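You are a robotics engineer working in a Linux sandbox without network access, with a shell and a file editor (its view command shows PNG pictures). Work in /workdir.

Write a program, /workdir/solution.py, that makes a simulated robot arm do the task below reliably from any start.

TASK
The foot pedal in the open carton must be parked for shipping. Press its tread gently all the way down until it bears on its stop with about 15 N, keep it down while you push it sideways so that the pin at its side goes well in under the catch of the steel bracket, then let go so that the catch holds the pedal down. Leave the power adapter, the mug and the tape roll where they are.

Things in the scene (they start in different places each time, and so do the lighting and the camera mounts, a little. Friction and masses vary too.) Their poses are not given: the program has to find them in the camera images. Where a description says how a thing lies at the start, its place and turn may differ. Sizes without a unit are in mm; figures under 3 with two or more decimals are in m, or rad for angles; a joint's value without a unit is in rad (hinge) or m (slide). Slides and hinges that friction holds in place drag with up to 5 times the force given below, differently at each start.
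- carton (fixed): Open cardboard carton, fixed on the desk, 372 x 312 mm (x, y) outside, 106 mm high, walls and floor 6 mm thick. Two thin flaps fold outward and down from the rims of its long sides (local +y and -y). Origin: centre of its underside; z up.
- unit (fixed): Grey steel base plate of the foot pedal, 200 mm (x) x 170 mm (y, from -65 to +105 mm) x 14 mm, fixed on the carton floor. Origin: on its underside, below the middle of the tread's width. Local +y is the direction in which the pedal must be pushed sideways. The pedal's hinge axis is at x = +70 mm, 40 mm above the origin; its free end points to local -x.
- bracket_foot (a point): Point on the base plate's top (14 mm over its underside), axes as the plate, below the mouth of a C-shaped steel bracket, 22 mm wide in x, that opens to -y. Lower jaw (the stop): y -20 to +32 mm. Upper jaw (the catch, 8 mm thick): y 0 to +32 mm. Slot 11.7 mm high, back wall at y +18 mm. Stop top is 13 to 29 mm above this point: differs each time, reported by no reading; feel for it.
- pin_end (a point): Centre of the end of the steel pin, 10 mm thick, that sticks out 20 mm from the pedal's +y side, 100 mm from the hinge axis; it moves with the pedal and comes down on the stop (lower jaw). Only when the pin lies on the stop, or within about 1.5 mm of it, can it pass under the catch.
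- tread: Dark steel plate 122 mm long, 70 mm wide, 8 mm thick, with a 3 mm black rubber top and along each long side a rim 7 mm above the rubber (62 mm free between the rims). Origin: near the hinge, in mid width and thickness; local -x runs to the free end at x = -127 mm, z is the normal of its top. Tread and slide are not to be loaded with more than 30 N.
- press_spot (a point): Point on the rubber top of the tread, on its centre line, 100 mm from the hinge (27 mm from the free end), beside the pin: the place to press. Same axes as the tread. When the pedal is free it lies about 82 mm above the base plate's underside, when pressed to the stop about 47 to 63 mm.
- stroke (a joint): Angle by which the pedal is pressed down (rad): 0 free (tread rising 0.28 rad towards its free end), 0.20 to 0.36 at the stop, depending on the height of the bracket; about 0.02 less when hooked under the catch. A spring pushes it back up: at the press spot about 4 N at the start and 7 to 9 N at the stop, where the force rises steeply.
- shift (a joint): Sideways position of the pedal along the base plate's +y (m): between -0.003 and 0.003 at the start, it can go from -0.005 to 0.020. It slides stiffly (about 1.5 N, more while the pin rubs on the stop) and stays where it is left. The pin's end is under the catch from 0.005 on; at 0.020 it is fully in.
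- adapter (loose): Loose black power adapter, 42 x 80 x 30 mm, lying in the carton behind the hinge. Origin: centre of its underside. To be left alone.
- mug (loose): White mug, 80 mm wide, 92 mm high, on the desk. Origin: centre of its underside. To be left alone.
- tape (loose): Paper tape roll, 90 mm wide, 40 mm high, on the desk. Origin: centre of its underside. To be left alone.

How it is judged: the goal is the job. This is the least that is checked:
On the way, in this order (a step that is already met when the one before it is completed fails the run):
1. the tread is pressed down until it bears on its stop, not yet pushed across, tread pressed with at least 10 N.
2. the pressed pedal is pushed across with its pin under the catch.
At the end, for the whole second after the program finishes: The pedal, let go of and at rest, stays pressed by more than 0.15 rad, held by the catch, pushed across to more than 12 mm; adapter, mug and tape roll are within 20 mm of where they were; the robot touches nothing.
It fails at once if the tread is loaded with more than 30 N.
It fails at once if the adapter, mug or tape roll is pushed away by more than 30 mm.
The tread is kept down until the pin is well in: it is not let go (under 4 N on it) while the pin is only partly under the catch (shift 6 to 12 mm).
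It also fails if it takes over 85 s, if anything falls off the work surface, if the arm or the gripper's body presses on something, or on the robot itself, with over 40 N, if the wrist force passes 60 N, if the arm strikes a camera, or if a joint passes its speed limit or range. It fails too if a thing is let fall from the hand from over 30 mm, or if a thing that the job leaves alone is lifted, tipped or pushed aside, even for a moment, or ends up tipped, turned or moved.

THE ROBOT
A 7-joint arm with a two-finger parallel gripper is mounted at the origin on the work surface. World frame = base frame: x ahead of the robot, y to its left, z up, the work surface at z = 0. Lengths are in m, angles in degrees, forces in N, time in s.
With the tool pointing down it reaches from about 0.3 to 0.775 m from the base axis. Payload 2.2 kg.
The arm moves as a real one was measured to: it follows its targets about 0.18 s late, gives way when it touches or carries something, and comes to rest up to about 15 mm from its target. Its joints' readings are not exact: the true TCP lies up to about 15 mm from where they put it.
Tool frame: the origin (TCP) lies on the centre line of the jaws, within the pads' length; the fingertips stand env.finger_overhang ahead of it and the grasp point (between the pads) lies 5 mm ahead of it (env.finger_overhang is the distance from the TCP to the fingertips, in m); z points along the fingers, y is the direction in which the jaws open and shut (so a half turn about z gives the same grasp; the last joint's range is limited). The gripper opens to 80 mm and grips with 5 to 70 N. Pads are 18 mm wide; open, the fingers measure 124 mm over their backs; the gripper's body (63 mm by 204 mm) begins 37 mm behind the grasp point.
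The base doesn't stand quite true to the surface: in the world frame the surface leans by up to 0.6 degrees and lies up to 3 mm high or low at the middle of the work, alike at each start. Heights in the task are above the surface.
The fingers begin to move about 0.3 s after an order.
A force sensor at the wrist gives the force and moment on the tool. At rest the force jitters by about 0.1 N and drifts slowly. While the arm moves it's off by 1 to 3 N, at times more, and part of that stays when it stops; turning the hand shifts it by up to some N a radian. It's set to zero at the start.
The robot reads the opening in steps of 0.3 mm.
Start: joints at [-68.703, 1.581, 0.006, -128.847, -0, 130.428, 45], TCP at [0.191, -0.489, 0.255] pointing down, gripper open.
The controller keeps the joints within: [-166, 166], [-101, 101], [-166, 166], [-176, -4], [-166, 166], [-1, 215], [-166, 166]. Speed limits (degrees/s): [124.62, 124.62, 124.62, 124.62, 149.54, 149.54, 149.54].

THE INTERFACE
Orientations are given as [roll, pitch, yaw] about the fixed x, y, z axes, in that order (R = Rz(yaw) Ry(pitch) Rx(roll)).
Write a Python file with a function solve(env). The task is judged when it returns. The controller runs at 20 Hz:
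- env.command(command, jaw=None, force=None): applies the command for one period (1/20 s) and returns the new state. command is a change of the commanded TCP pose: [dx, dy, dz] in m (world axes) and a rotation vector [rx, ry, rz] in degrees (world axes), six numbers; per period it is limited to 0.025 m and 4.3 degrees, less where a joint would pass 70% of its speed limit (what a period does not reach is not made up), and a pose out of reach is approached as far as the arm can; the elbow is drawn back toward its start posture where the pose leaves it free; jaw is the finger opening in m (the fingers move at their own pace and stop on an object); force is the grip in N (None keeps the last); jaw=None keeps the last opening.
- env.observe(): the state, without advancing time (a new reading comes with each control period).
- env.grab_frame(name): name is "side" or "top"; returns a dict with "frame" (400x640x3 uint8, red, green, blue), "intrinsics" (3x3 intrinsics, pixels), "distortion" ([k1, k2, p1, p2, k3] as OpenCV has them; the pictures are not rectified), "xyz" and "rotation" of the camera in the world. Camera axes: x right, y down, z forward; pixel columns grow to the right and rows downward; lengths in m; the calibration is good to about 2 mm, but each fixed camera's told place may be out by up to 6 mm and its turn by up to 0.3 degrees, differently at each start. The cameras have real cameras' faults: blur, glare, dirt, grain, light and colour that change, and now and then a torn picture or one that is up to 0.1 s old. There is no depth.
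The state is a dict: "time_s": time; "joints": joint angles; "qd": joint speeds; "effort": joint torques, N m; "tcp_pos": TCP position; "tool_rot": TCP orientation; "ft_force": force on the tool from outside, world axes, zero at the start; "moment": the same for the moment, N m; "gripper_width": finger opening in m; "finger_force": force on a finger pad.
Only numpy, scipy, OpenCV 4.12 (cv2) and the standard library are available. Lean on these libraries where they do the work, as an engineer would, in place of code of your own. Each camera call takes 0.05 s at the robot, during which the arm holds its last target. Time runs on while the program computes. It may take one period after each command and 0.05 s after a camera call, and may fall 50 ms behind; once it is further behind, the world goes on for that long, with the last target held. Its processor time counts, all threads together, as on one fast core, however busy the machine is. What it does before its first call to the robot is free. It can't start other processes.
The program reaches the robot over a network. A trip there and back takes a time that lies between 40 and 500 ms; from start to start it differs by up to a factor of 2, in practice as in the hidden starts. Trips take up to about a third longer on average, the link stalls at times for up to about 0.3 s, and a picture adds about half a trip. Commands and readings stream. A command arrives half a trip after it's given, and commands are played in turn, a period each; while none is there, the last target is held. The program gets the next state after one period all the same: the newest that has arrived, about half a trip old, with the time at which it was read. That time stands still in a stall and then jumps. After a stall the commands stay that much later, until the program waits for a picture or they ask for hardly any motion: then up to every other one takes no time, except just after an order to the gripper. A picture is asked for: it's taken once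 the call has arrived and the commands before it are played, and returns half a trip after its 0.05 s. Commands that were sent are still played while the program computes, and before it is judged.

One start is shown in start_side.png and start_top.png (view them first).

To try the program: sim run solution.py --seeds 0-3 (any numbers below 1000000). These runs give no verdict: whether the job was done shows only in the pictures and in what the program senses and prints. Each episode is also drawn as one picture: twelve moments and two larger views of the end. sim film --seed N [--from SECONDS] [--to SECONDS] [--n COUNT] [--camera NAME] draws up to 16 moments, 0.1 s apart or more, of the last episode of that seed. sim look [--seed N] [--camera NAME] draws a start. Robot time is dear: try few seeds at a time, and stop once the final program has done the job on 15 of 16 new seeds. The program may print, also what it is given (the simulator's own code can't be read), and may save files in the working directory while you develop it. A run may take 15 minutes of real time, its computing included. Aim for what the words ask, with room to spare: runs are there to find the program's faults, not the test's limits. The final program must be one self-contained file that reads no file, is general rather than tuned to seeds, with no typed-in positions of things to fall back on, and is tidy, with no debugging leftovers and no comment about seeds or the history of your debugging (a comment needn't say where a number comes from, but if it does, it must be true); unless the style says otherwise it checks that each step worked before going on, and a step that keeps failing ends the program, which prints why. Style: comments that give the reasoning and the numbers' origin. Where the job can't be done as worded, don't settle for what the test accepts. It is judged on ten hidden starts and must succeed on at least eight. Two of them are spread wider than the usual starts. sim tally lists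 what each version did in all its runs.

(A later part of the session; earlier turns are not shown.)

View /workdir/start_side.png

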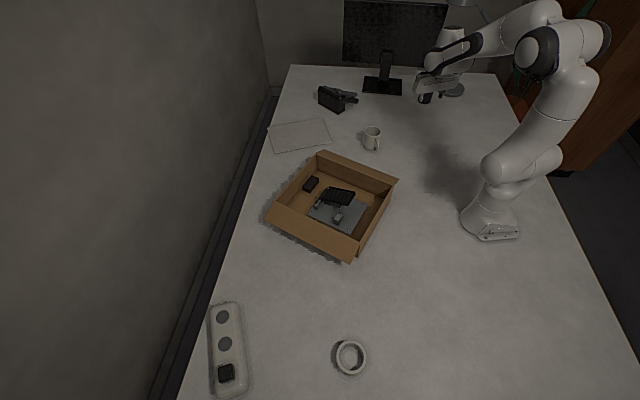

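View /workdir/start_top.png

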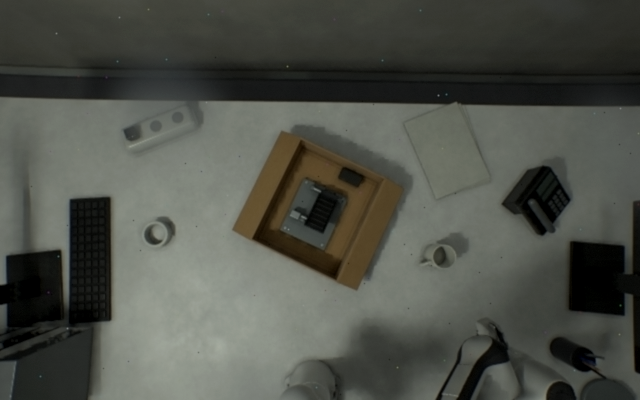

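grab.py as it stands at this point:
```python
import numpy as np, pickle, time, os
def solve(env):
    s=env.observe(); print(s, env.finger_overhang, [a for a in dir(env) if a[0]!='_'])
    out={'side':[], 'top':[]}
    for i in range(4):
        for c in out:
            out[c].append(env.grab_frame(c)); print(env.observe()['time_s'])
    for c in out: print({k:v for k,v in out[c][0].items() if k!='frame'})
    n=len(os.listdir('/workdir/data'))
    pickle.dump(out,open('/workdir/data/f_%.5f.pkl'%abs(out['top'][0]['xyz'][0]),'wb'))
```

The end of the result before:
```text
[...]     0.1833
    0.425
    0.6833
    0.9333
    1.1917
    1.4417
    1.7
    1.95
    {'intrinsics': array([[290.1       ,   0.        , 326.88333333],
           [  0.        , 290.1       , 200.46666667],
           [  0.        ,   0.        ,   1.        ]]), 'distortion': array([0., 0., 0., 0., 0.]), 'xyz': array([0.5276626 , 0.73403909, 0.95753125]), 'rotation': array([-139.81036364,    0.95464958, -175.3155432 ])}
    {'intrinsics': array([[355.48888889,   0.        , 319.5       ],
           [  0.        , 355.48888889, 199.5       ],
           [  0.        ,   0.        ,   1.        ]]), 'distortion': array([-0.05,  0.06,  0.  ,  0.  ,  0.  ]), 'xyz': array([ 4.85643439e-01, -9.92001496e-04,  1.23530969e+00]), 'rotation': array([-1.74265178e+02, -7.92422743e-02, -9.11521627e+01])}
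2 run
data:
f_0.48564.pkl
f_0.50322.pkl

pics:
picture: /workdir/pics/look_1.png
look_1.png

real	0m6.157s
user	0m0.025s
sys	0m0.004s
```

```bash
cd /workdir; cat > grab.py <<'E'
import numpy as np, pickle, time, os
def solve(env):
    out={'side':[], 'top':[]}
    for i in range(4):
        for c in out:
            out[c].append(env.grab_frame(c))
    n='%.5f'%abs(out['top'][0]['xyz'][0]); print(n, env.observe()['time_s'])
    pickle.dump(out,open('/workdir/data/f_%s.pkl'%n,'wb'))
E
sim run grab.py --seeds 2-11 | grep -v peaks; cat > v.py <<'E'
import pickle,glob,cv2,numpy as np
from scipy.spatial.transform import Rotation as Ro
fs=sorted(glob.glob('data/f_*.pkl'))
for cam in ['top','side']:
    T=[]
    for f in fs:
        d=pickle.load(open(f,'rb'))[cam]
        im=np.median([x['frame'] for x in d],0).astype(np.uint8)[...,::-1]
        c=im[80:340,190:450] if cam=='top' else im[90:310,220:440]
        T.append(cv2.resize(c,(480,480),interpolation=cv2.INTER_CUBIC))
    cv2.imwrite(cam+'.png',np.vstack([np.hstack(T[i:i+4]) for i in (0,4,8)]))
E
python3 v.py
```

View /workdir/top.png

View /workdir/side.png

View /workdir/pics/look_1.png

```text
seed 2: ran (3.08 s)
  printed:
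    0.49706 1.725
seed 3: ran (2.7 s)
  printed:
    0.51008 1.35
seed 4: ran (2.74 s)
  printed:
    0.48669 1.4
seed 5: ran (2.92 s)
  printed:
    0.49563 1.575
seed 6: ran (3.51 s)
  printed:
    0.52278 2.1417
seed 7: ran (2.64 s)
  printed:
    0.48249 1.275
seed 8: ran (3.15 s)
  printed:
    0.51761 1.7917
seed 9: ran (3.1 s)
  printed:
    0.49599 1.7417
seed 10: ran (2.8 s)
  printed:
    0.52242 1.45
seed 11: ran (3.33 s)
  printed:
    0.49257 1.9667
10 run
```

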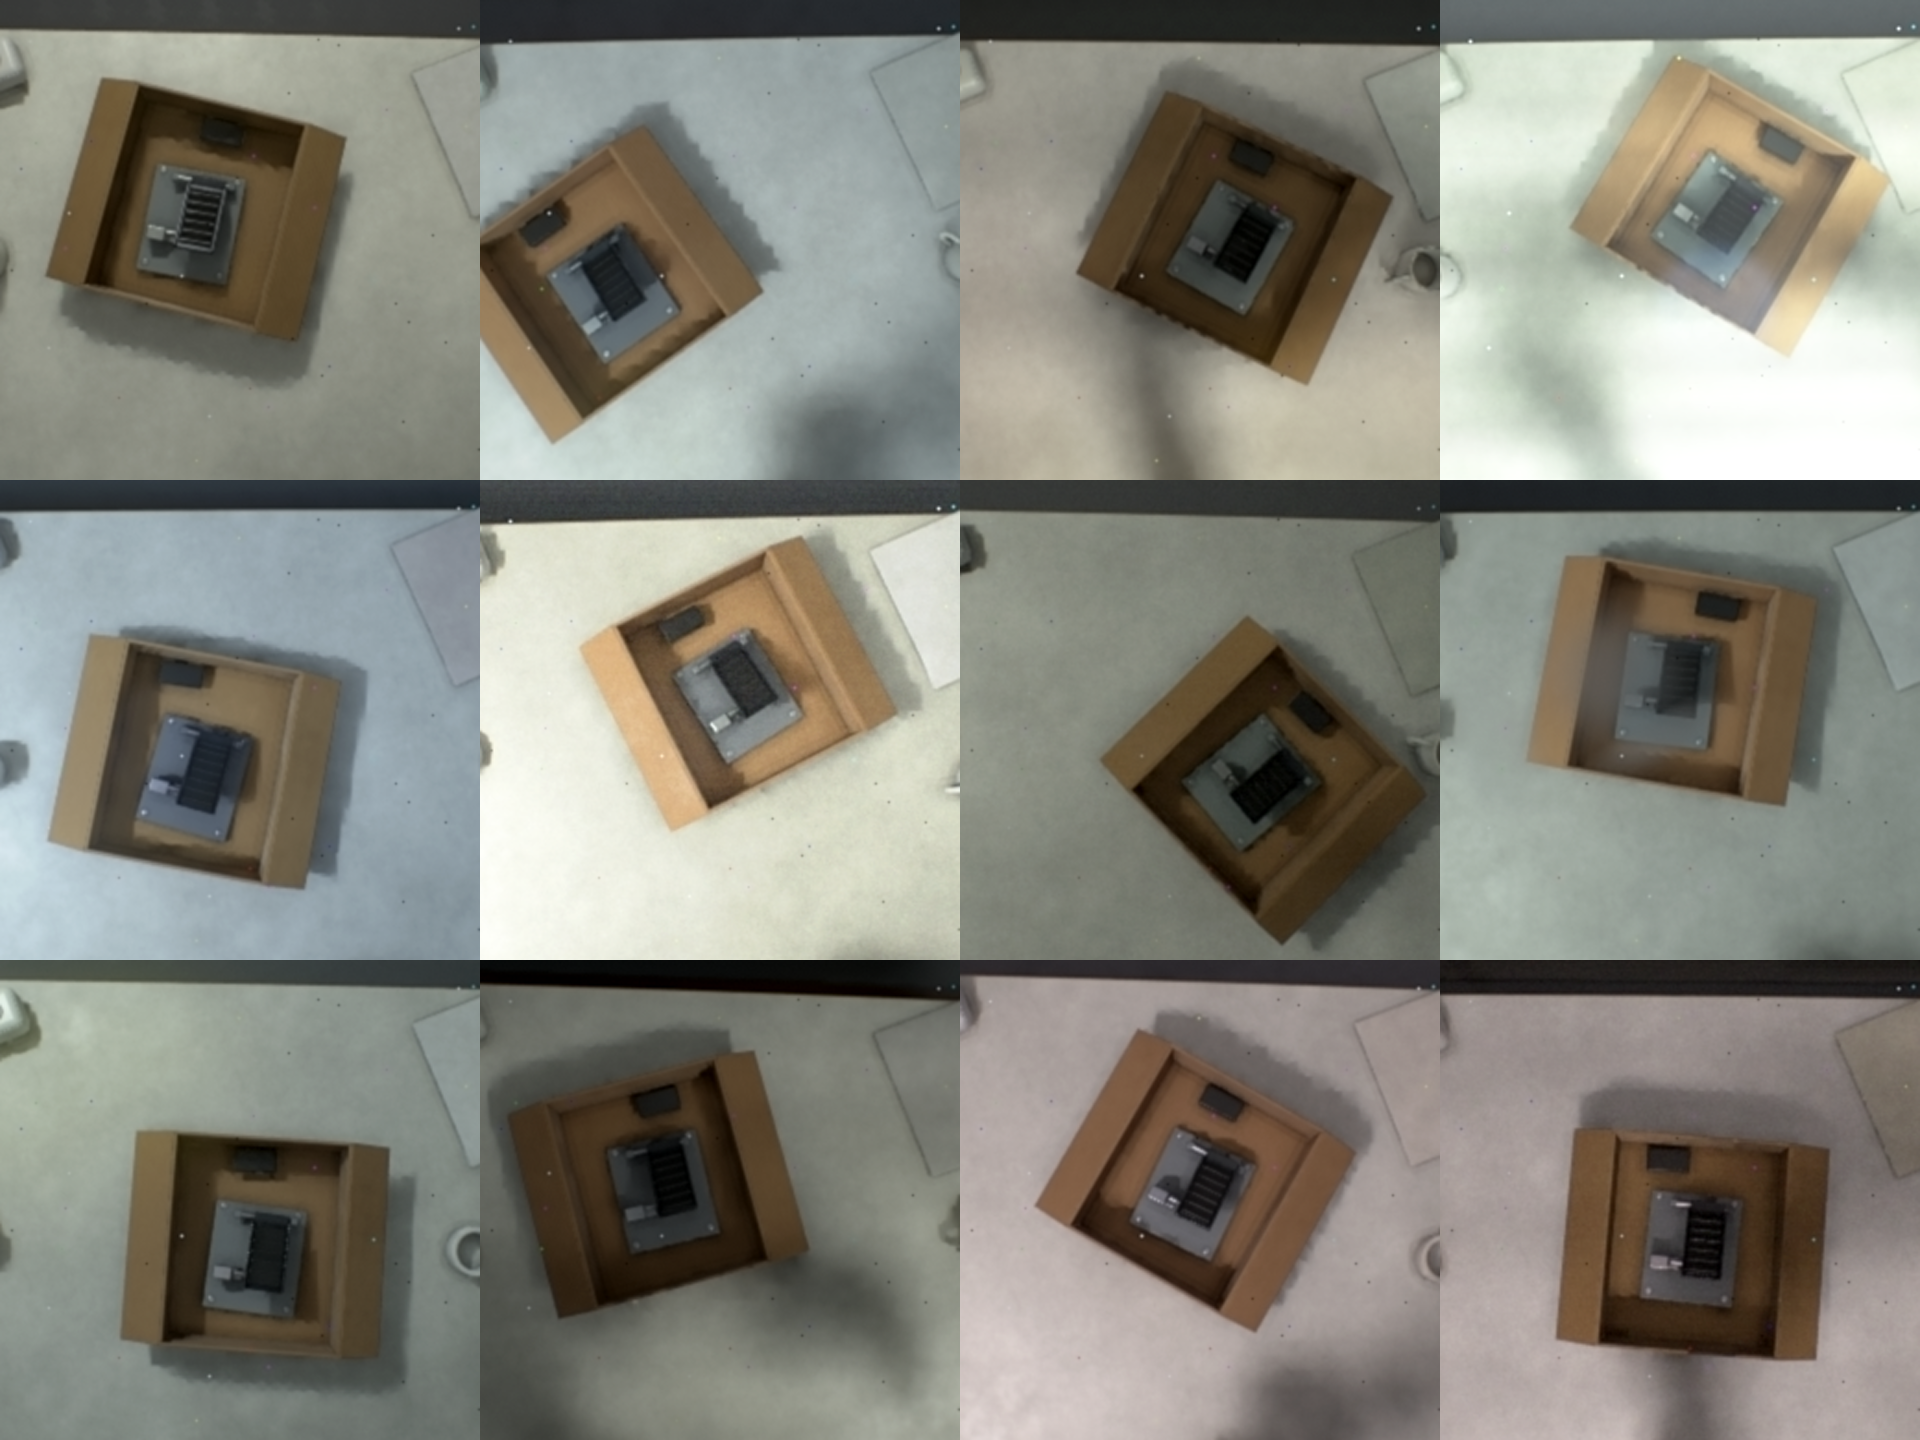

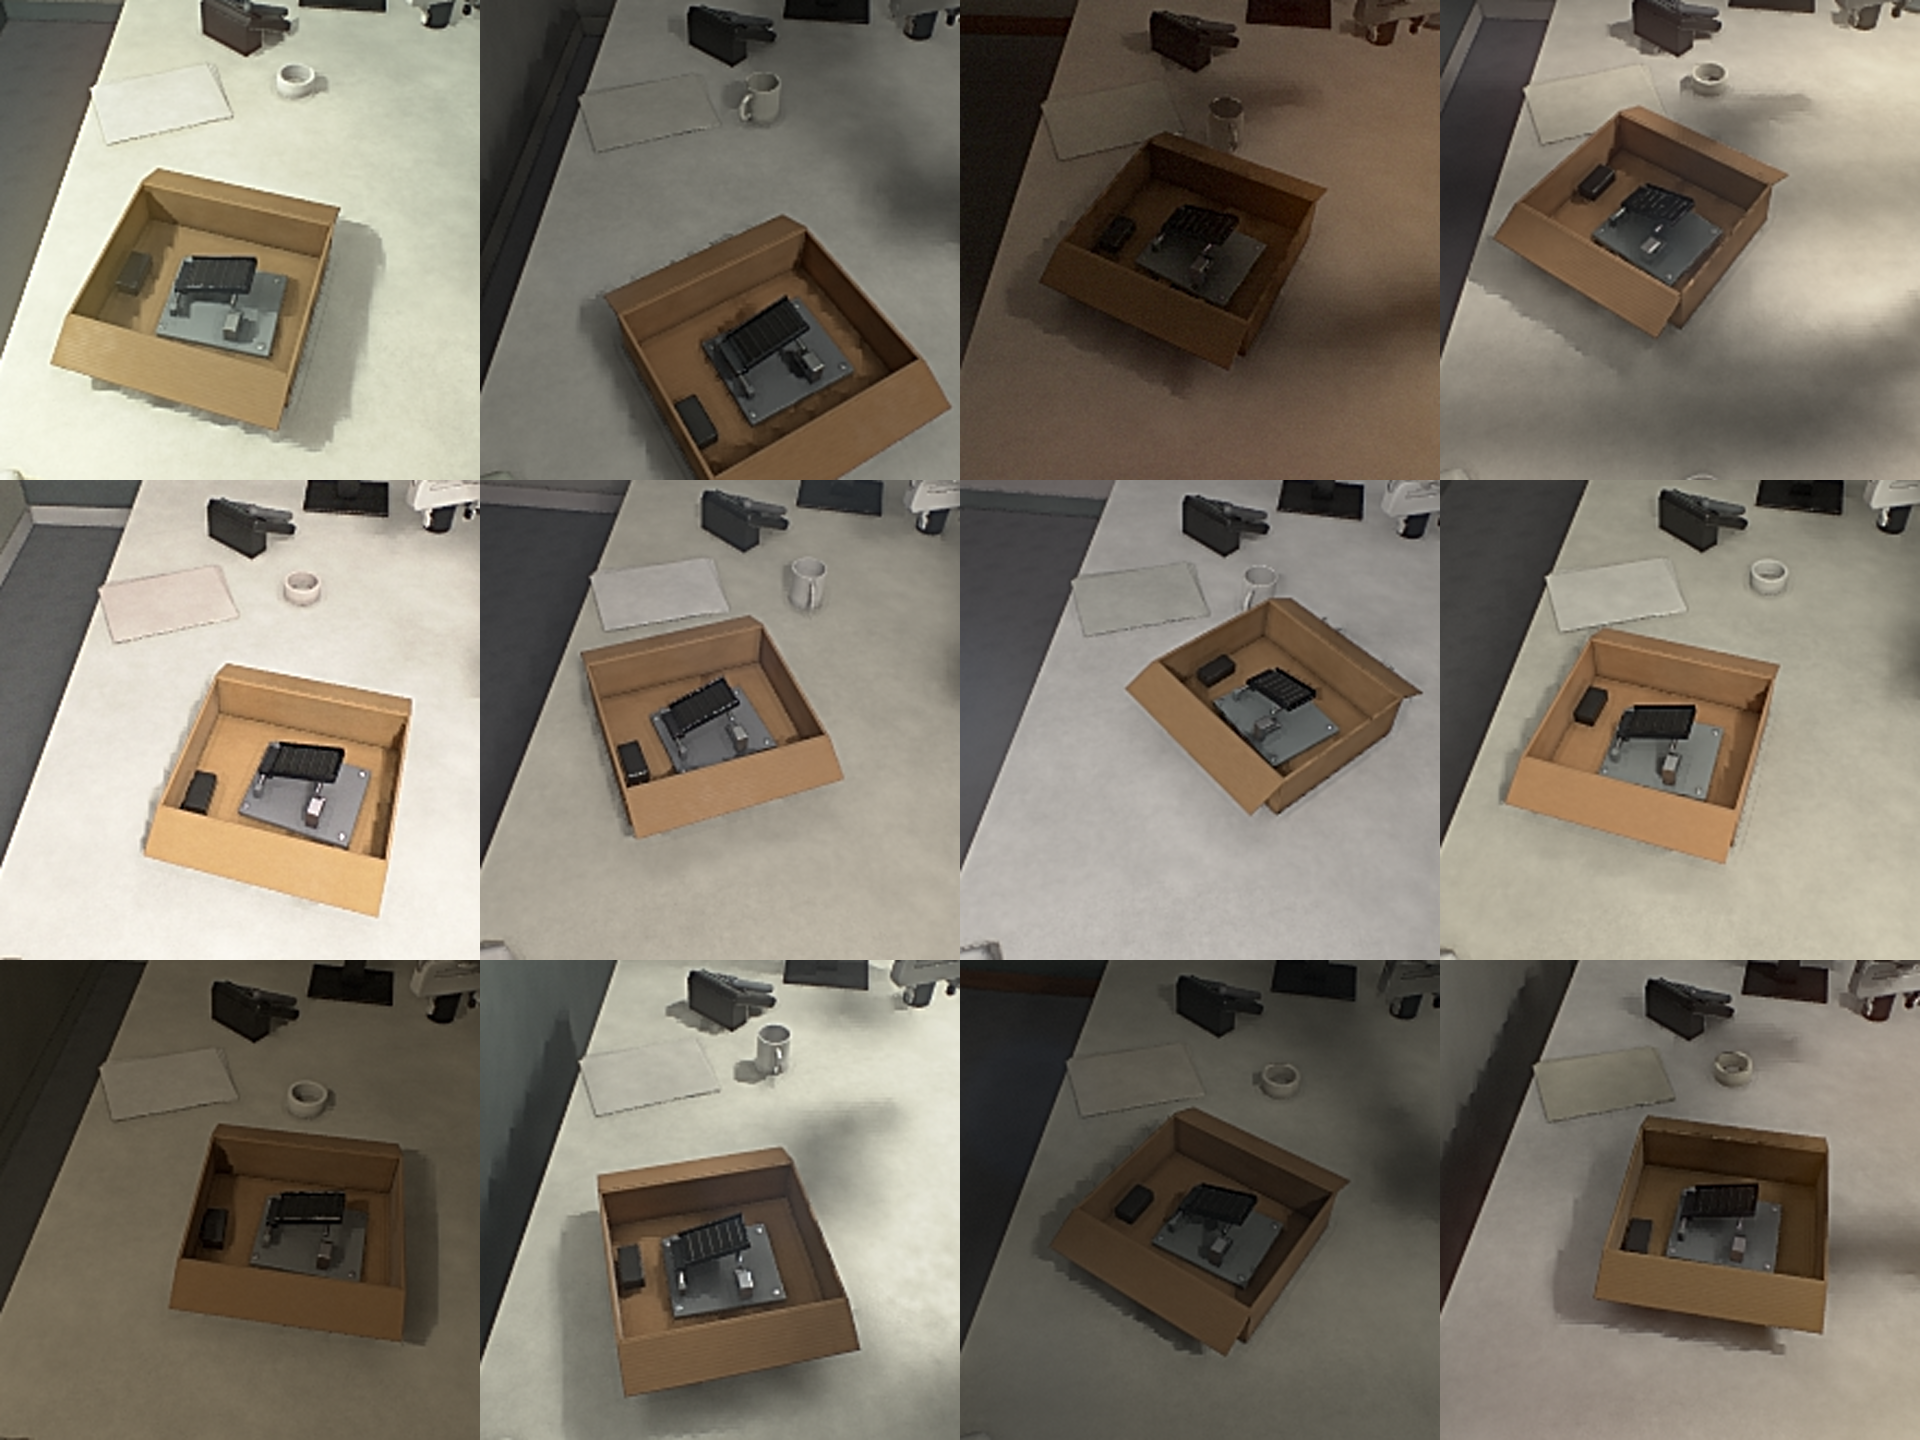

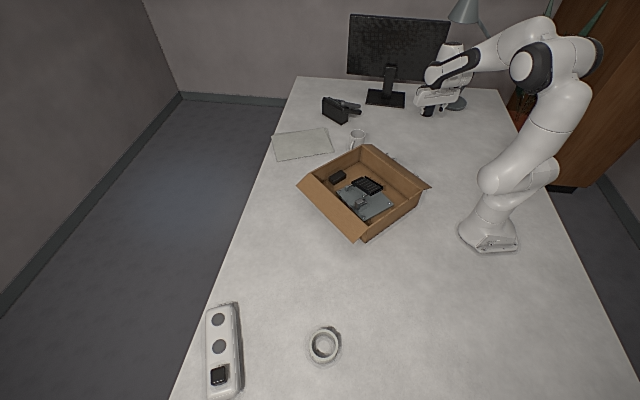

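```bash
cd /workdir; cat > vis.py <<'E'
import cv2
import numpy as np
from scipy.ndimage import map_coordinates
from scipy.optimize import minimize
from scipy.spatial.transform import Rotation

FLOOR = 0.006
CARTON_HALF = np.array([0.186, 0.156])
CARTON_TOP = 0.106
PLATE = (-0.100, 0.100, -0.065, 0.105)
PLATE_TOP = FLOOR + 0.014
HINGE_X, HINGE_Z = 0.070, FLOOR + 0.040
FREE_TILT = 0.28
RUBBER = 0.007
MAP_ORIGIN, MAP_STEP, MAP_SIZE = np.array([0.10, -0.55]), 0.004, (220, 275)

class Failure(Exception):
    pass

def rot2(a):
    return np.array([[np.cos(a), -np.sin(a)], [np.sin(a), np.cos(a)]])

def place(points, pose):
    points = np.array(points, float)
    points[..., :2] = points[..., :2] @ rot2(pose[2]).T + pose[:2]
    return points

def on_tread(along, across, up=RUBBER, tilt=FREE_TILT):
    return np.array([HINGE_X - along * np.cos(tilt) + up * np.sin(tilt), across,
                     HINGE_Z + along * np.sin(tilt) + up * np.cos(tilt)])

def rectangle(x0, x1, y0, y1, z):
    return np.array([[x0, y0, z], [x1, y0, z], [x1, y1, z], [x0, y1, z]])

def tread_outline(tilt=FREE_TILT, shift=0.0):
    return np.array([on_tread(a, b + shift, RUBBER, tilt) for a, b in
                     [(0.127, -0.035), (0.005, -0.035), (0.005, 0.035), (0.127, 0.035)]])

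class View:
    def __init__(self, shots):
        shot = shots[-1]
        self.K, self.dist = np.array(shot["intrinsics"], float), np.array(shot["distortion"], float)
        self.xyz = np.array(shot["xyz"], float)
        self.R = Rotation.from_euler("xyz", shot["rotation"], degrees=True).as_matrix()
        rgb = np.median([s["frame"] for s in shots], axis=0).astype(np.float32)
        self.rgb = rgb
        rgb = cv2.GaussianBlur(rgb, (0, 0), 0.6)
        log = np.log(rgb + 6.0)
        self.brown = log[..., 0] - log[..., 2]
        self.light = np.log(rgb.mean(axis=2) + 6.0)

    def project(self, points):
        local = (points.reshape(-1, 3) - self.xyz) @ self.R
        k1, k2, p1, p2, k3 = self.dist
        x, y = local[:, 0] / local[:, 2], local[:, 1] / local[:, 2]
        r = x * x + y * y
        g = 1 + r * (k1 + r * (k2 + r * k3))
        uv = np.stack([x * g + 2 * p1 * x * y + p2 * (r + 2 * x * x), y * g + p1 * (r + 2 * y * y) + 2 * p2 * x * y], 1)
        return (uv @ self.K[:2, :2].T + self.K[:2, 2]).reshape(points.shape[:-1] + (2,))

    def sample(self, image, points):
        uv = self.project(points)
        return map_coordinates(image, [uv[..., 1], uv[..., 0]], order=1, mode="nearest")

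    def plan(self, image, z):
        x, y = np.meshgrid(*[o + MAP_STEP * np.arange(n) for o, n in zip(MAP_ORIGIN, MAP_SIZE)])
        return self.sample(image, np.stack([x, y, np.full_like(x, z)], -1))

def stencil(polygons, yaw, half=45):
    out = np.zeros((2 * half + 1,) * 2, np.float32)
    for corners, value in polygons:
        px = corners[:, :2] @ rot2(yaw).T / MAP_STEP + half
        cv2.fillConvexPoly(out, np.round(px * 16).astype(np.int32), value, shift=4)
    return out

def balanced(inner, outer, yaw):
    s = stencil([(outer, -1), (inner, 1)], yaw)
    return (s > 0) / np.float32((s > 0).sum()) - (s < 0) / np.float32((s < 0).sum())

def search_pedal(top):
    brown = top.plan(top.brown, PLATE_TOP)
    brown -= np.median(brown)
    light = top.plan(top.light, on_tread(0.066, 0)[2])
    plate = rectangle(*PLATE, 0)
    around = rectangle(*(np.array(PLATE) + 0.024 * np.array([-1, 1, -1, 1])), 0)
    best = (-np.inf, None)
    for yaw in np.radians(np.arange(-180, 180, 6)):
        grey = -cv2.filter2D(brown, -1, balanced(plate, around, yaw))
        dark = -cv2.filter2D(light, -1, balanced(tread_outline(), plate, yaw))
        score = np.clip(grey, 0, None) * np.clip(dark, 0, None)
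        _, peak, _, at = cv2.minMaxLoc(score)
        if peak > best[0]:
            best = (peak, np.append(MAP_ORIGIN + MAP_STEP * np.array(at), yaw))
    return best

def edge_pairs(corners, gap, sides=(0, 1, 2, 3), n=24):
    inner, outer = [], []
    for i in sides:
        a, b = corners[i], corners[(i + 1) % 4]
        d = (b - a) / np.linalg.norm((b - a)[:2])
        normal = np.array([d[1], -d[0], 0])
        line = np.linspace(a, b, n + 4)[2:-2]
        inner.append(line - gap * normal)
        outer.append(line + gap * normal)
    return np.array([np.vstack(inner), np.vstack(outer)])

def contrast(view, image, pairs, pose, scale=0.4):
    inner, outer = view.sample(image, place(pairs, pose))
    return np.tanh((outer - inner) / scale).mean()

def climb(score, start, steps):
    steps = np.array(steps)
    simplex = np.vstack([np.zeros(len(steps)), np.eye(len(steps))])
    r = minimize(lambda u: -score(start + u * steps), simplex[0], method="Nelder-Mead",
                 options=dict(initial_simplex=simplex, xatol=0.03, fatol=1e-3))
    return start + r.x * steps, -r.fun

def fit_pedal(view, pose):
    for gap in (0.008, 0.004):
        plate = edge_pairs(rectangle(*PLATE, PLATE_TOP), gap)
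        tread = edge_pairs(tread_outline(), gap, sides=(0, 2, 3))
        pose, q = climb(lambda p: contrast(view, view.brown, plate, p) + 0.5*contrast(view, view.light, tread, p), pose, [gap, gap, gap * 8])
    return pose, q, contrast(view, view.brown, plate, pose), contrast(view, view.light, tread, pose)

def find_carton(top, pedal):
    brown = cv2.GaussianBlur(top.plan(top.brown, CARTON_TOP-0.01), (0, 0), 1)
    brown -= np.median(brown)
    ring = top.sample(top.brown, place(edge_pairs(rectangle(*PLATE, PLATE_TOP), 0.02)[1], pedal))
    mask = (brown > 0.25).astype(np.uint8)
    n,lab,st,_=cv2.connectedComponentsWithStats(mask)
    k=1+st[1:,4].argmax()
    (c,s,a)=cv2.minAreaRect(np.argwhere(lab==k)[:,::-1].astype(np.float32))
    a=np.radians(a)
    if s[0]>s[1]: a+=np.pi/2; s=s[::-1]
    a=pedal[2]+(a-pedal[2]+np.pi/2)%np.pi-np.pi/2
    return np.append(MAP_ORIGIN+MAP_STEP*np.array(c),a), np.array(s)*MAP_STEP
E
cat > v2.py <<'E'
import pickle,glob,time,sys
from vis import *
np.set_printoptions(precision=1,suppress=True,linewidth=200)
T={'top':[],'side':[]}
for f in sorted(glob.glob('data/f_*.pkl')):
    d=pickle.load(open(f,'rb')); t=time.process_time()
    V={c:View(d[c]) for c in d}
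    pk,p0=search_pedal(V['top']); r={}
    r['top']=fit_pedal(V['top'],p0); r['side']=fit_pedal(V['side'],r['top'][0])
    cp,sz=find_carton(V['top'],r['top'][0])
    k=np.array([1e3,1e3,57.3]); p=r['top'][0]
    print(f[7:14],'%.2f'%pk,p*k,(p0-p)*k,(r['side'][0]-p)*k,['%.2f'%x for x in r['top'][2:]+r['side'][2:]],'in carton',(p[:2]-cp[:2])@rot2(cp[2])*1e3,'%.1f'%((p[2]-cp[2])*57.3),sz*1e3,'%.2f'%(time.process_time()-t))
    for c,v in V.items():
        pose=r[c][0]; ctr=v.project(place([0,.02,.03],pose)).astype(int); S=5;h=48
        im=v.rgb[ctr[1]-h:ctr[1]+h,ctr[0]-h:ctr[0]+h,::-1]; im=np.clip(im/np.percentile(im,98),0,1)**.7*255
        im=cv2.resize(im.astype(np.uint8),None,fx=S,fy=S,interpolation=cv2.INTER_CUBIC)
        for poly in (rectangle(*PLATE,PLATE_TOP),tread_outline()):
            cv2.polylines(im,[((v.project(place(poly,pose))-ctr+h+.5)*S).astype(np.int32)],True,(0,255,0))
        T[c].append(im)
for c in T: cv2.imwrite(c+'.png',np.vstack([np.hstack(T[c][i:i+4]) for i in (0,4,8)]))
E
python3 v2.py
```

View /workdir/top.png

View /workdir/side.png

```text
0.48249 0.25 [592.5  80.8  -9.7] [  3.5 -10.8  -2.3] [6.4 1.7 0.5] ['0.49', '0.21', '0.58', '0.29'] in carton [-30.9  -2.1] 2.9 [372.3 444.7] 0.68
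0.48564 0.45 [488.1 179.9  33.9] [ 3.9 -1.9  2.1] [ 5.7 -7.5 -0.6] ['0.56', '0.84', '0.76', '0.92'] in carton [-29.7 -16.3] -0.9 [372.7 448.7] 0.66
0.48669 0.86 [556.1 -75.6 -28.8] [-0.1  1.6 -1.2] [4.5 8.  0.1] ['0.74', '0.99', '0.68', '0.36'] in carton [-20.3 -23.7] -4.1 [369.5 440.7] 0.65
0.49257 0.12 [599.4 -82.4 -35.3] [ 4.6  0.4 -0.7] [12.7  1.6  1.3] ['0.32', '0.55', '0.49', '0.16'] in carton [-34.9 -12. ] -4.4 [365.6 439.7] 0.65
0.49563 0.35 [454.9  49.9 -17. ] [ 1.1  0.1 -1. ] [ 0.4 -2.8  0.7] ['0.53', '0.80', '0.50', '0.84'] in carton [-35.2 -18. ] -5.6 [369.5 441.7] 0.66
0.49599 0.36 [639.3 -62.   30.7] [ 4.7  0.  -0.7] [-4.5  9.3 -0.3] ['0.54', '0.90', '0.50', '0.83'] in carton [-17.1 -11. ] 4.9 [369.3 443.3] 0.67
0.49706 1.00 [ 450.4 -129.8  -49.4] [ 1.6 -4.2  1.4] [1.1 5.3 0.1] ['0.81', '0.99', '0.54', '0.78'] in carton [-21.9 -15.5] -4.9 [374.8 449.8] 0.66
0.50322 0.23 [629.1 -17.5  -7.5] [ 2.9 -0.5 -4.5] [-8.  -2.3  0.1] ['0.41', '0.69', '0.51', '0.78'] in carton [-17.9 -10.2] 2.7 [375.1 446.5] 0.65
0.51008 0.48 [444.9 -43.5  -6.2] [ 3.1 -2.5  0.2] [-0.8  5.6 -0.1] ['0.64', '0.90', '0.58', '0.52'] in carton [-30.8 -20.6] -3.5 [372.5 445. ] 0.66
0.51761 0.87 [590.8  57.2  14.9] [1.2 0.8 3.1] [-3.1  0.4  0. ] ['0.78', '0.96', '0.53', '0.31'] in carton [-14.2 -22.6] -1.6 [378.1 446.1] 0.65
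0.52242 0.51 [553.1 -29.5 -24.3] [ 2.9 -0.5  0.3] [-1.  13.5 -0.2] ['0.66', '0.92', '0.55', '0.38'] in carton [-24.4 -26.2] 4.0 [369.8 442.4] 0.66
0.52278 0.70 [488.4 -65.1  -5.4] [-0.4 -0.9 -0.6] [ 1.6 -1.  -1. ] ['0.71', '0.97', '0.55', '0.57'] in carton [ -9.5 -17.6] -1.8 [375.  444.4] 0.65
```

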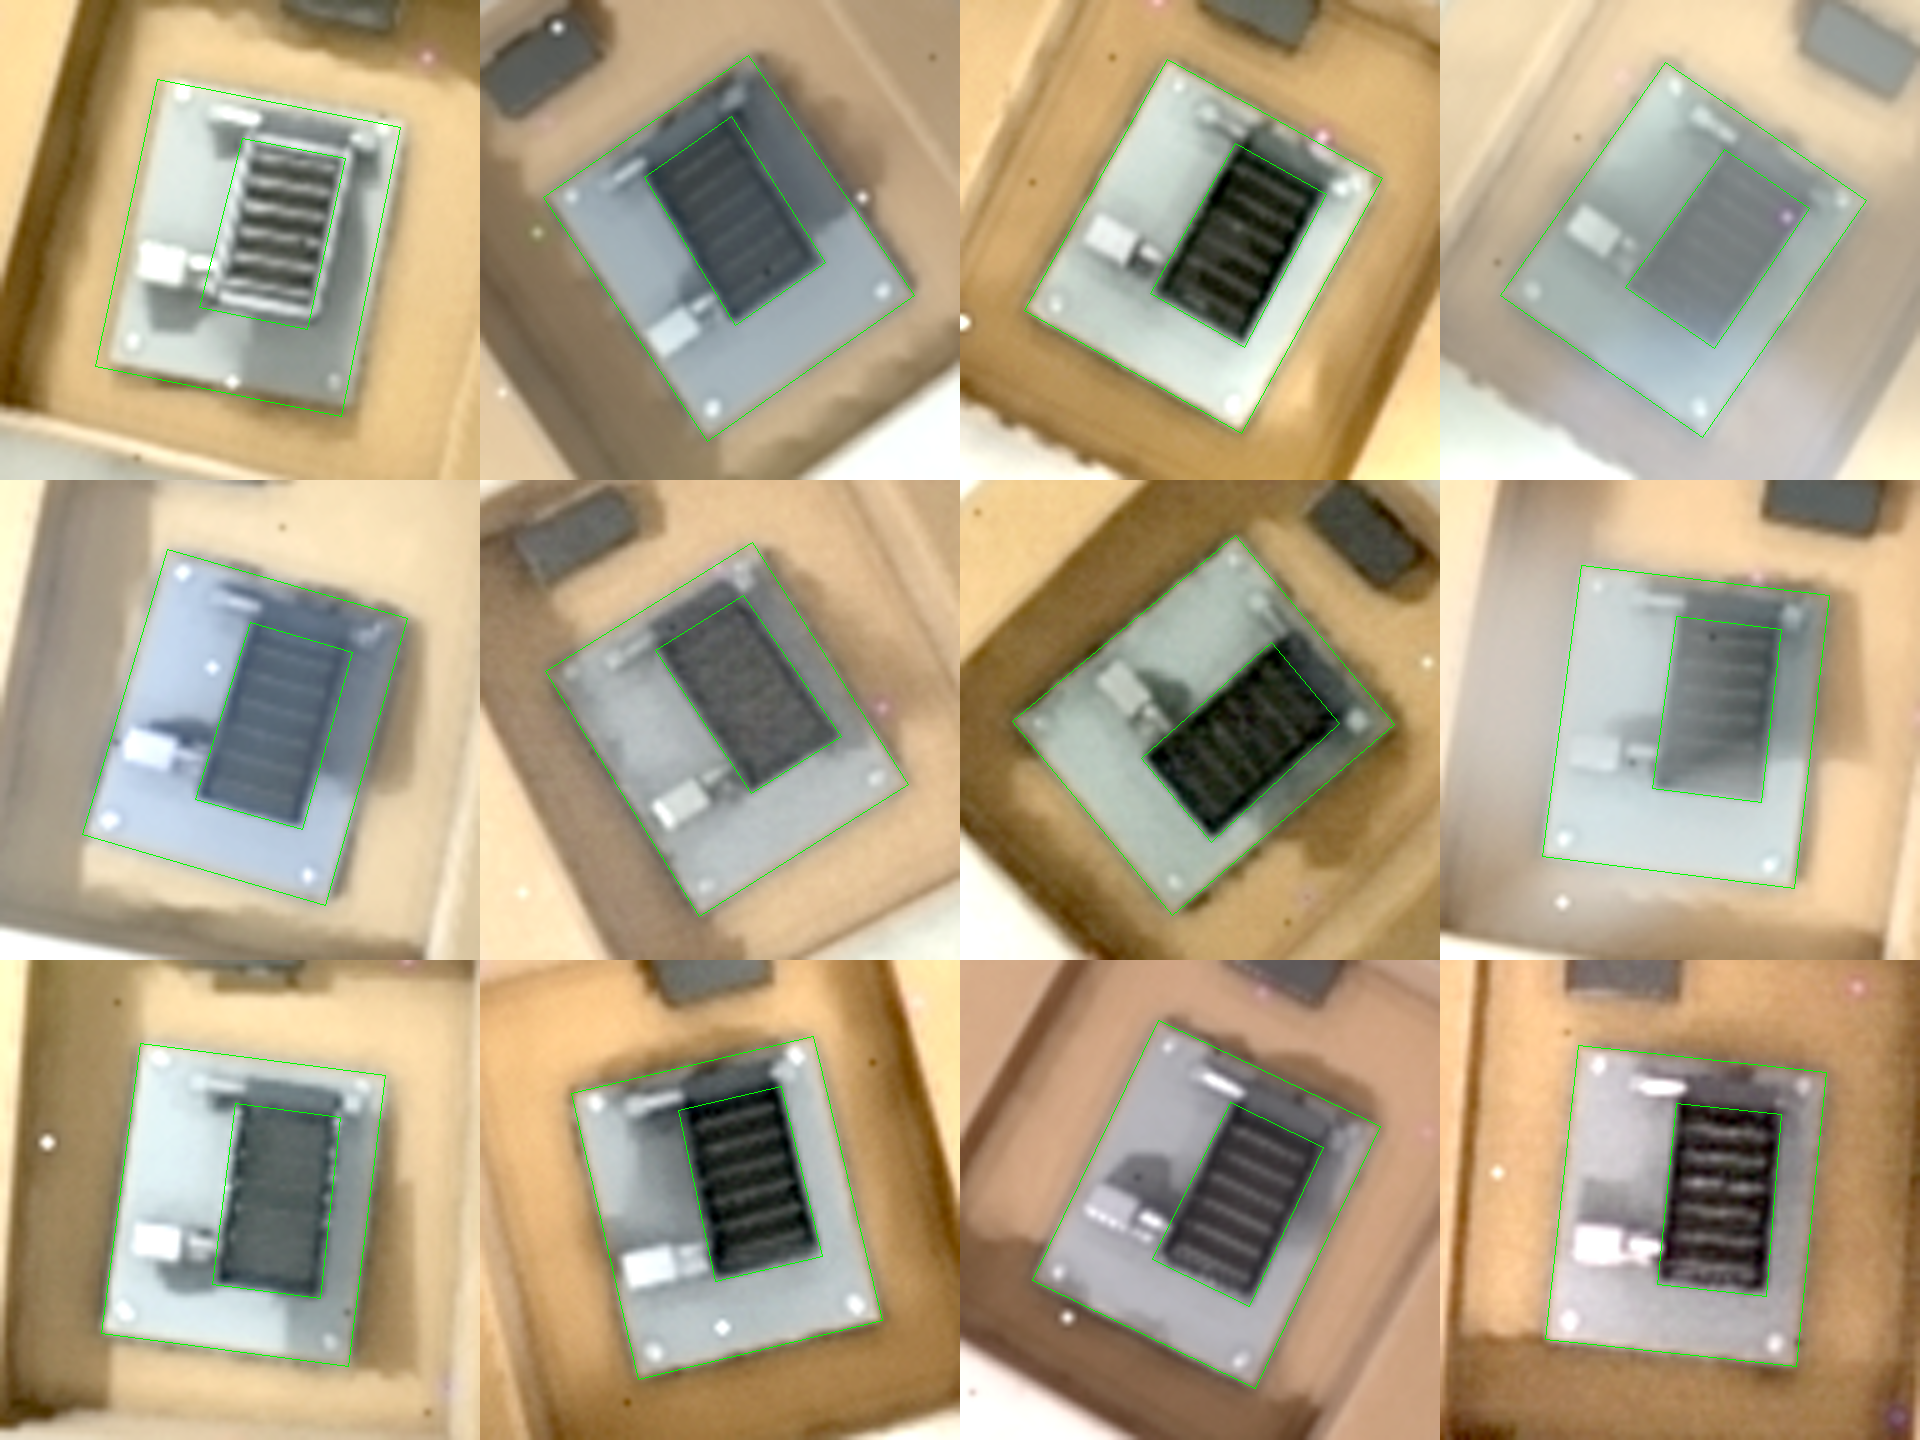

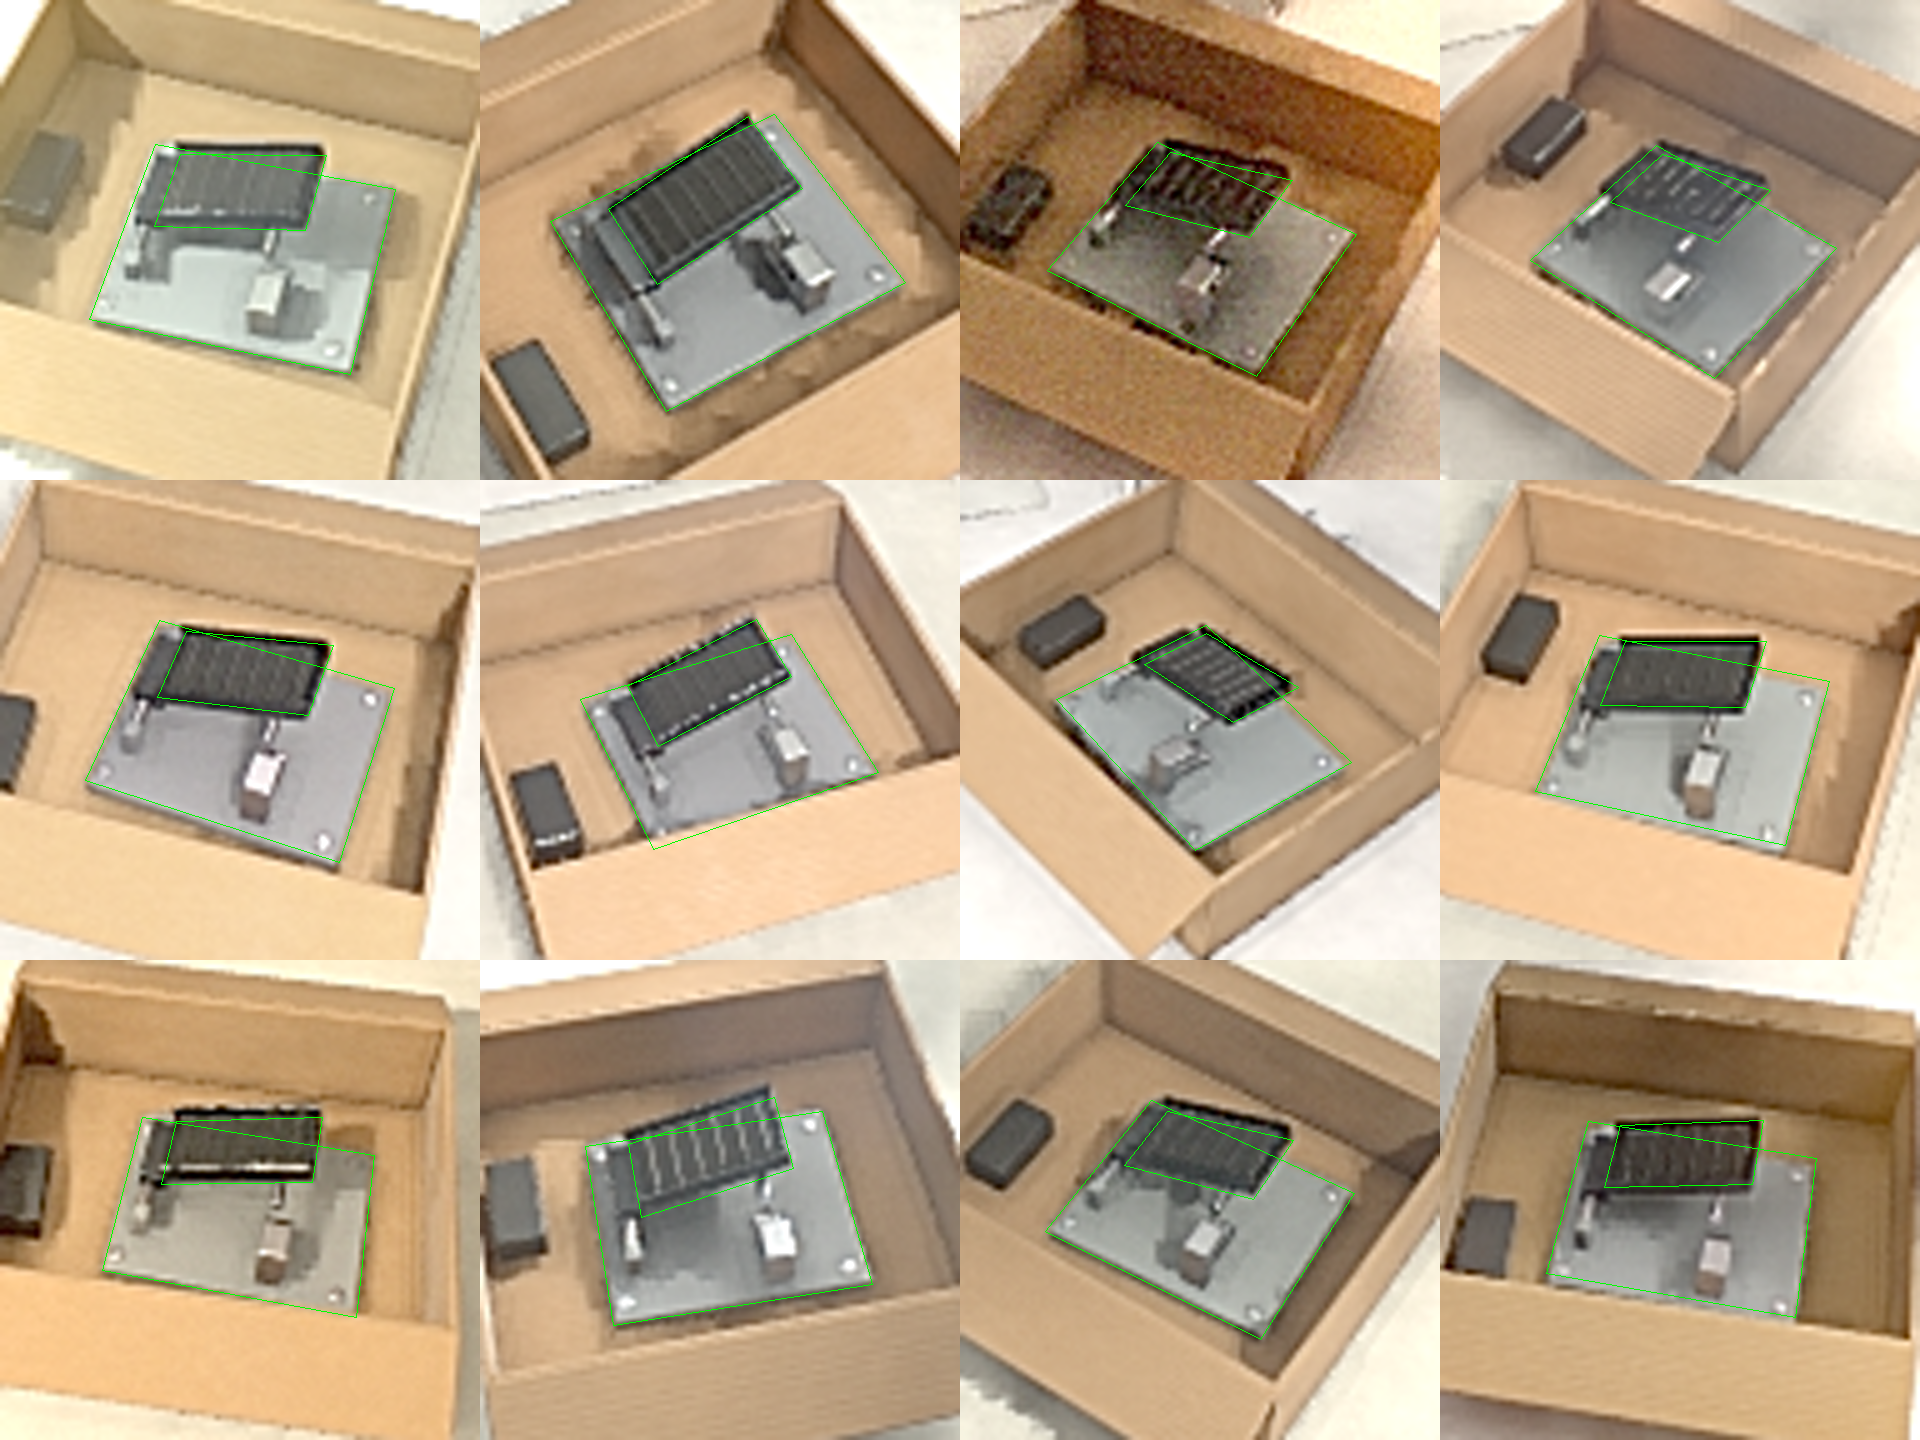

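```bash
cd /workdir; mkdir -p logs; sed -i 's|self.light = np.log(rgb.mean(axis=2) + 6.0)|self.light = cv2.morphologyEx(np.log(rgb.mean(axis=2) + 6.0), cv2.MORPH_OPEN, np.ones((3,3)))|; s|+ 0.5\*contrast|+ 0.25*contrast|' vis.py; python3 v2.py; cat vis.py > exp.py; cat >> exp.py <<'E'
import pickle
def solve(env):
    log=[]; pics={}
    def look(n,k=3):
        pics[n]={c:[env.grab_frame(c) for _ in range(k)] for c in ('top','side')}
        pics[n]['state']=env.observe()
        return {c:View(pics[n][c]) for c in ('top','side')}
    s=env.observe(); cmd=s['tcp_pos'].copy(); R=Rotation.from_euler('xyz',s['tool_rot'],degrees=True)
    env.command([0]*6,jaw=0.0,force=40)
    V=look('start')
    p=fit_pedal(V['top'],search_pedal(V['top'])[1])[0]; p2=fit_pedal(V['side'],p)[0]
    pose=0.65*p+0.35*p2; print(p,p2)
    def step(d,ph,r=(0,0,0)):
        nonlocal s,cmd
        s=env.command(list(d)+list(r)); cmd=cmd+d
        log.append((ph,s['time_s'],*cmd,*s['tcp_pos'],*s['ft_force'],*s['moment'],*s['tool_rot']))
    def move(d,T,ph,r=np.zeros(3)):
        n=int(T*20); u=np.linspace(0,1,n+1); w=np.diff(u**3*(10-15*u+6*u*u))
        for k in w: step(np.array(d)*k,ph,r*k)
    def hold(T,ph): move(np.zeros(3),T,ph)
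    spot=place(on_tread(.098,0),pose)+[0,0,env.finger_overhang]
    Rg=Rotation.from_euler('xyz',[np.pi,0,pose[2]])
    move(spot+[0,0,.13]-cmd,3.5,0,(Rg*R.inv()).as_rotvec(degrees=True)); hold(1,0)
    look('high',2)
    goal=spot+[0,0,.03]
    move(goal-cmd,1.5,1); hold(1,1)
    for i in range(2):
        print('err',goal-s['tcp_pos']); move(goal-s['tcp_pos'],.6,1); hold(.9,1)
    print('err',goal-s['tcp_pos'],s['tool_rot'])
    look('hover',2); hold(.5,2)
    F0=np.mean([l[8:11] for l in log[-5:]],0); F=lambda:s['ft_force']-F0
    ey=np.append(rot2(pose[2])[:,1],0)
    for i in range(500):
        if F()[2]>14: break
        step(np.array([0,0,-.008/20]),3)
    hold(1.5,4); look('down',2)
    for i in range(260):
        if -F()@ey>16: break
        step(ey*.006/20+[0,0,np.clip((F()[2]-15)*.001,-.005,.005)/20],5)
    hold(1,6); look('across',2)
    move(-ey*.008,1,7)
    move([0,0,.04],4,7); move([0,0,.1],1.5,8); hold(.5,8)
    move([-.1,-.25,0.05],2,9); hold(.5,9); look('end')
    pickle.dump(dict(log=np.array(log),pics=pics,pose=pose,F0=F0,p=p,p2=p2),open('/workdir/logs/e_%.5f.pkl'%pics['start']['top'][0]['xyz'][0],'wb'))
E
sim run exp.py --seeds 0-2; python3 -c "import matplotlib"
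```

```text
0.48249 0.29 [593.9  73.8  -9.6] [ 2.1 -3.8 -2.4] [5.  8.8 0.4] ['0.63', '0.01', '0.58', '0.26'] in carton [-28.1  -8.6] 2.9 [372.3 444.7] 0.58
0.48564 0.45 [488.3 178.9  33.4] [ 3.7 -0.9  2.6] [ 5.6 -6.4  0.1] ['0.57', '0.81', '0.76', '0.91'] in carton [-30.1 -17.3] -1.4 [372.7 448.7] 0.56
0.48669 0.89 [556.1 -75.6 -28.8] [-0.1  1.6 -1.2] [ 4.   7.1 -0. ] ['0.74', '0.98', '0.68', '0.36'] in carton [-20.3 -23.7] -4.1 [369.5 440.7] 0.55
0.49257 0.12 [599.  -82.5 -35.3] [ 5.   0.5 -0.7] [13.3  0.1  1.4] ['0.32', '0.55', '0.50', '0.17'] in carton [-35.3 -12.2] -4.4 [365.6 439.7] 0.56
0.49563 0.35 [454.6  49.6 -17. ] [ 1.4  0.4 -1. ] [ 0.6  3.  -0.7] ['0.53', '0.78', '0.60', '0.37'] in carton [-35.5 -18.3] -5.7 [369.5 441.7] 0.51
0.49599 0.36 [639.3 -62.2  30.7] [ 4.7  0.2 -0.7] [-3.6  8.6  0. ] ['0.54', '0.90', '0.51', '0.86'] in carton [-17.2 -11.1] 4.9 [369.3 443.3] 0.57
0.49706 1.03 [ 450.4 -129.8  -49.4] [ 1.6 -4.2  1.4] [1.5 5.7 0.4] ['0.81', '0.99', '0.56', '0.73'] in carton [-21.9 -15.5] -4.9 [374.8 449.8] 0.50
0.50322 0.23 [628.6 -17.5  -7.5] [ 3.4 -0.5 -4.5] [-7.6 -1.9 -0.2] ['0.41', '0.69', '0.52', '0.75'] in carton [-18.4 -10.3] 2.7 [375.1 446.5] 0.71
0.51008 0.48 [444.8 -43.6  -6.3] [ 3.2 -2.4  0.3] [-0.3  4.8 -0.1] ['0.64', '0.90', '0.59', '0.51'] in carton [-30.9 -20.7] -3.6 [372.5 445. ] 0.74
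0.51761 0.90 [590.4  57.3  15. ] [1.6 0.7 3. ] [-2.9 -0.3 -0.2] ['0.78', '0.95', '0.53', '0.33'] in carton [-14.5 -22.3] -1.5 [378.1 446.1] 0.54
0.52242 0.53 [552.8 -29.1 -24.5] [ 3.2 -0.9  0.5] [-0.9 12.7  0.1] ['0.67', '0.90', '0.56', '0.37'] in carton [-24.8 -26. ] 3.8 [369.8 442.4] 0.50
0.52278 0.74 [488.  -65.1  -5.5] [-0.  -0.9 -0.5] [ 2.2  8.  -1.4] ['0.71', '0.96', '0.60', '0.43'] in carton [ -9.9 -17.6] -1.8 [375.  444.4] 0.51
seed 0: ran (52.35 s, 0.51 s of it while the program computed)
  peaks (forces smoothed over 0.04 s; joint_speed as a share of its limit): {'wrist_N': 23.51, 'joint_speed': 0.2}
  printed:
    [ 0.62862544 -0.01749259 -0.13033659] [ 0.6209279  -0.01947785 -0.13361217]
    err [-7.23948671e-04  1.28867555e-05 -9.45724863e-04]
    err [-0.00077651 -0.00014292 -0.00043998]
    err [-7.82540855e-04  1.90023905e-05 -2.60584780e-04] [179.09909379   0.41188258  -8.34546777]
seed 1: ran (50.58 s, 0.33 s of it while the program computed)
  peaks (forces smoothed over 0.04 s; joint_speed as a share of its limit): {'wrist_N': 25.19, 'joint_speed': 0.34}
  printed:
    [0.48842938 0.17894675 0.58229626] [0.49388435 0.17249994 0.58288831]
    err [-0.00116466 -0.00029258 -0.00106032]
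    err [-0.00151315  0.00048227 -0.0006297 ]
    err [-9.76374591e-04  2.19358376e-04 -9.19914179e-05] [179.50420409   0.6266624   34.01281989]
seed 2: ran (47.52 s, 0.44 s of it while the program computed)
  peaks (forces smoothed over 0.04 s; joint_speed as a share of its limit): {'wrist_N': 23.27, 'joint_speed': 0.2}
  printed:
    [ 0.4505796  -0.13011812 -0.86007229] [ 0.45191408 -0.12413603 -0.8542378 ]
    err [-0.00040733 -0.00073221 -0.00116773]
    err [-0.00028389  0.00033305 -0.00109325]
    err [-0.00031679  0.00032897 -0.00038013] [179.85495575   0.531672   -48.56837066]
seed 0 drawn, picture: /workdir/pics/film_15_0.png
seed 1 drawn, picture: /workdir/pics/film_15_1.png
seed 2 drawn, picture: /workdir/pics/film_15_2.png
3 run
Traceback (most recent call last):
  File "<string>", line 1, in <module>
    import matplotlib
ModuleNotFoundError: No module named 'matplotlib'
```

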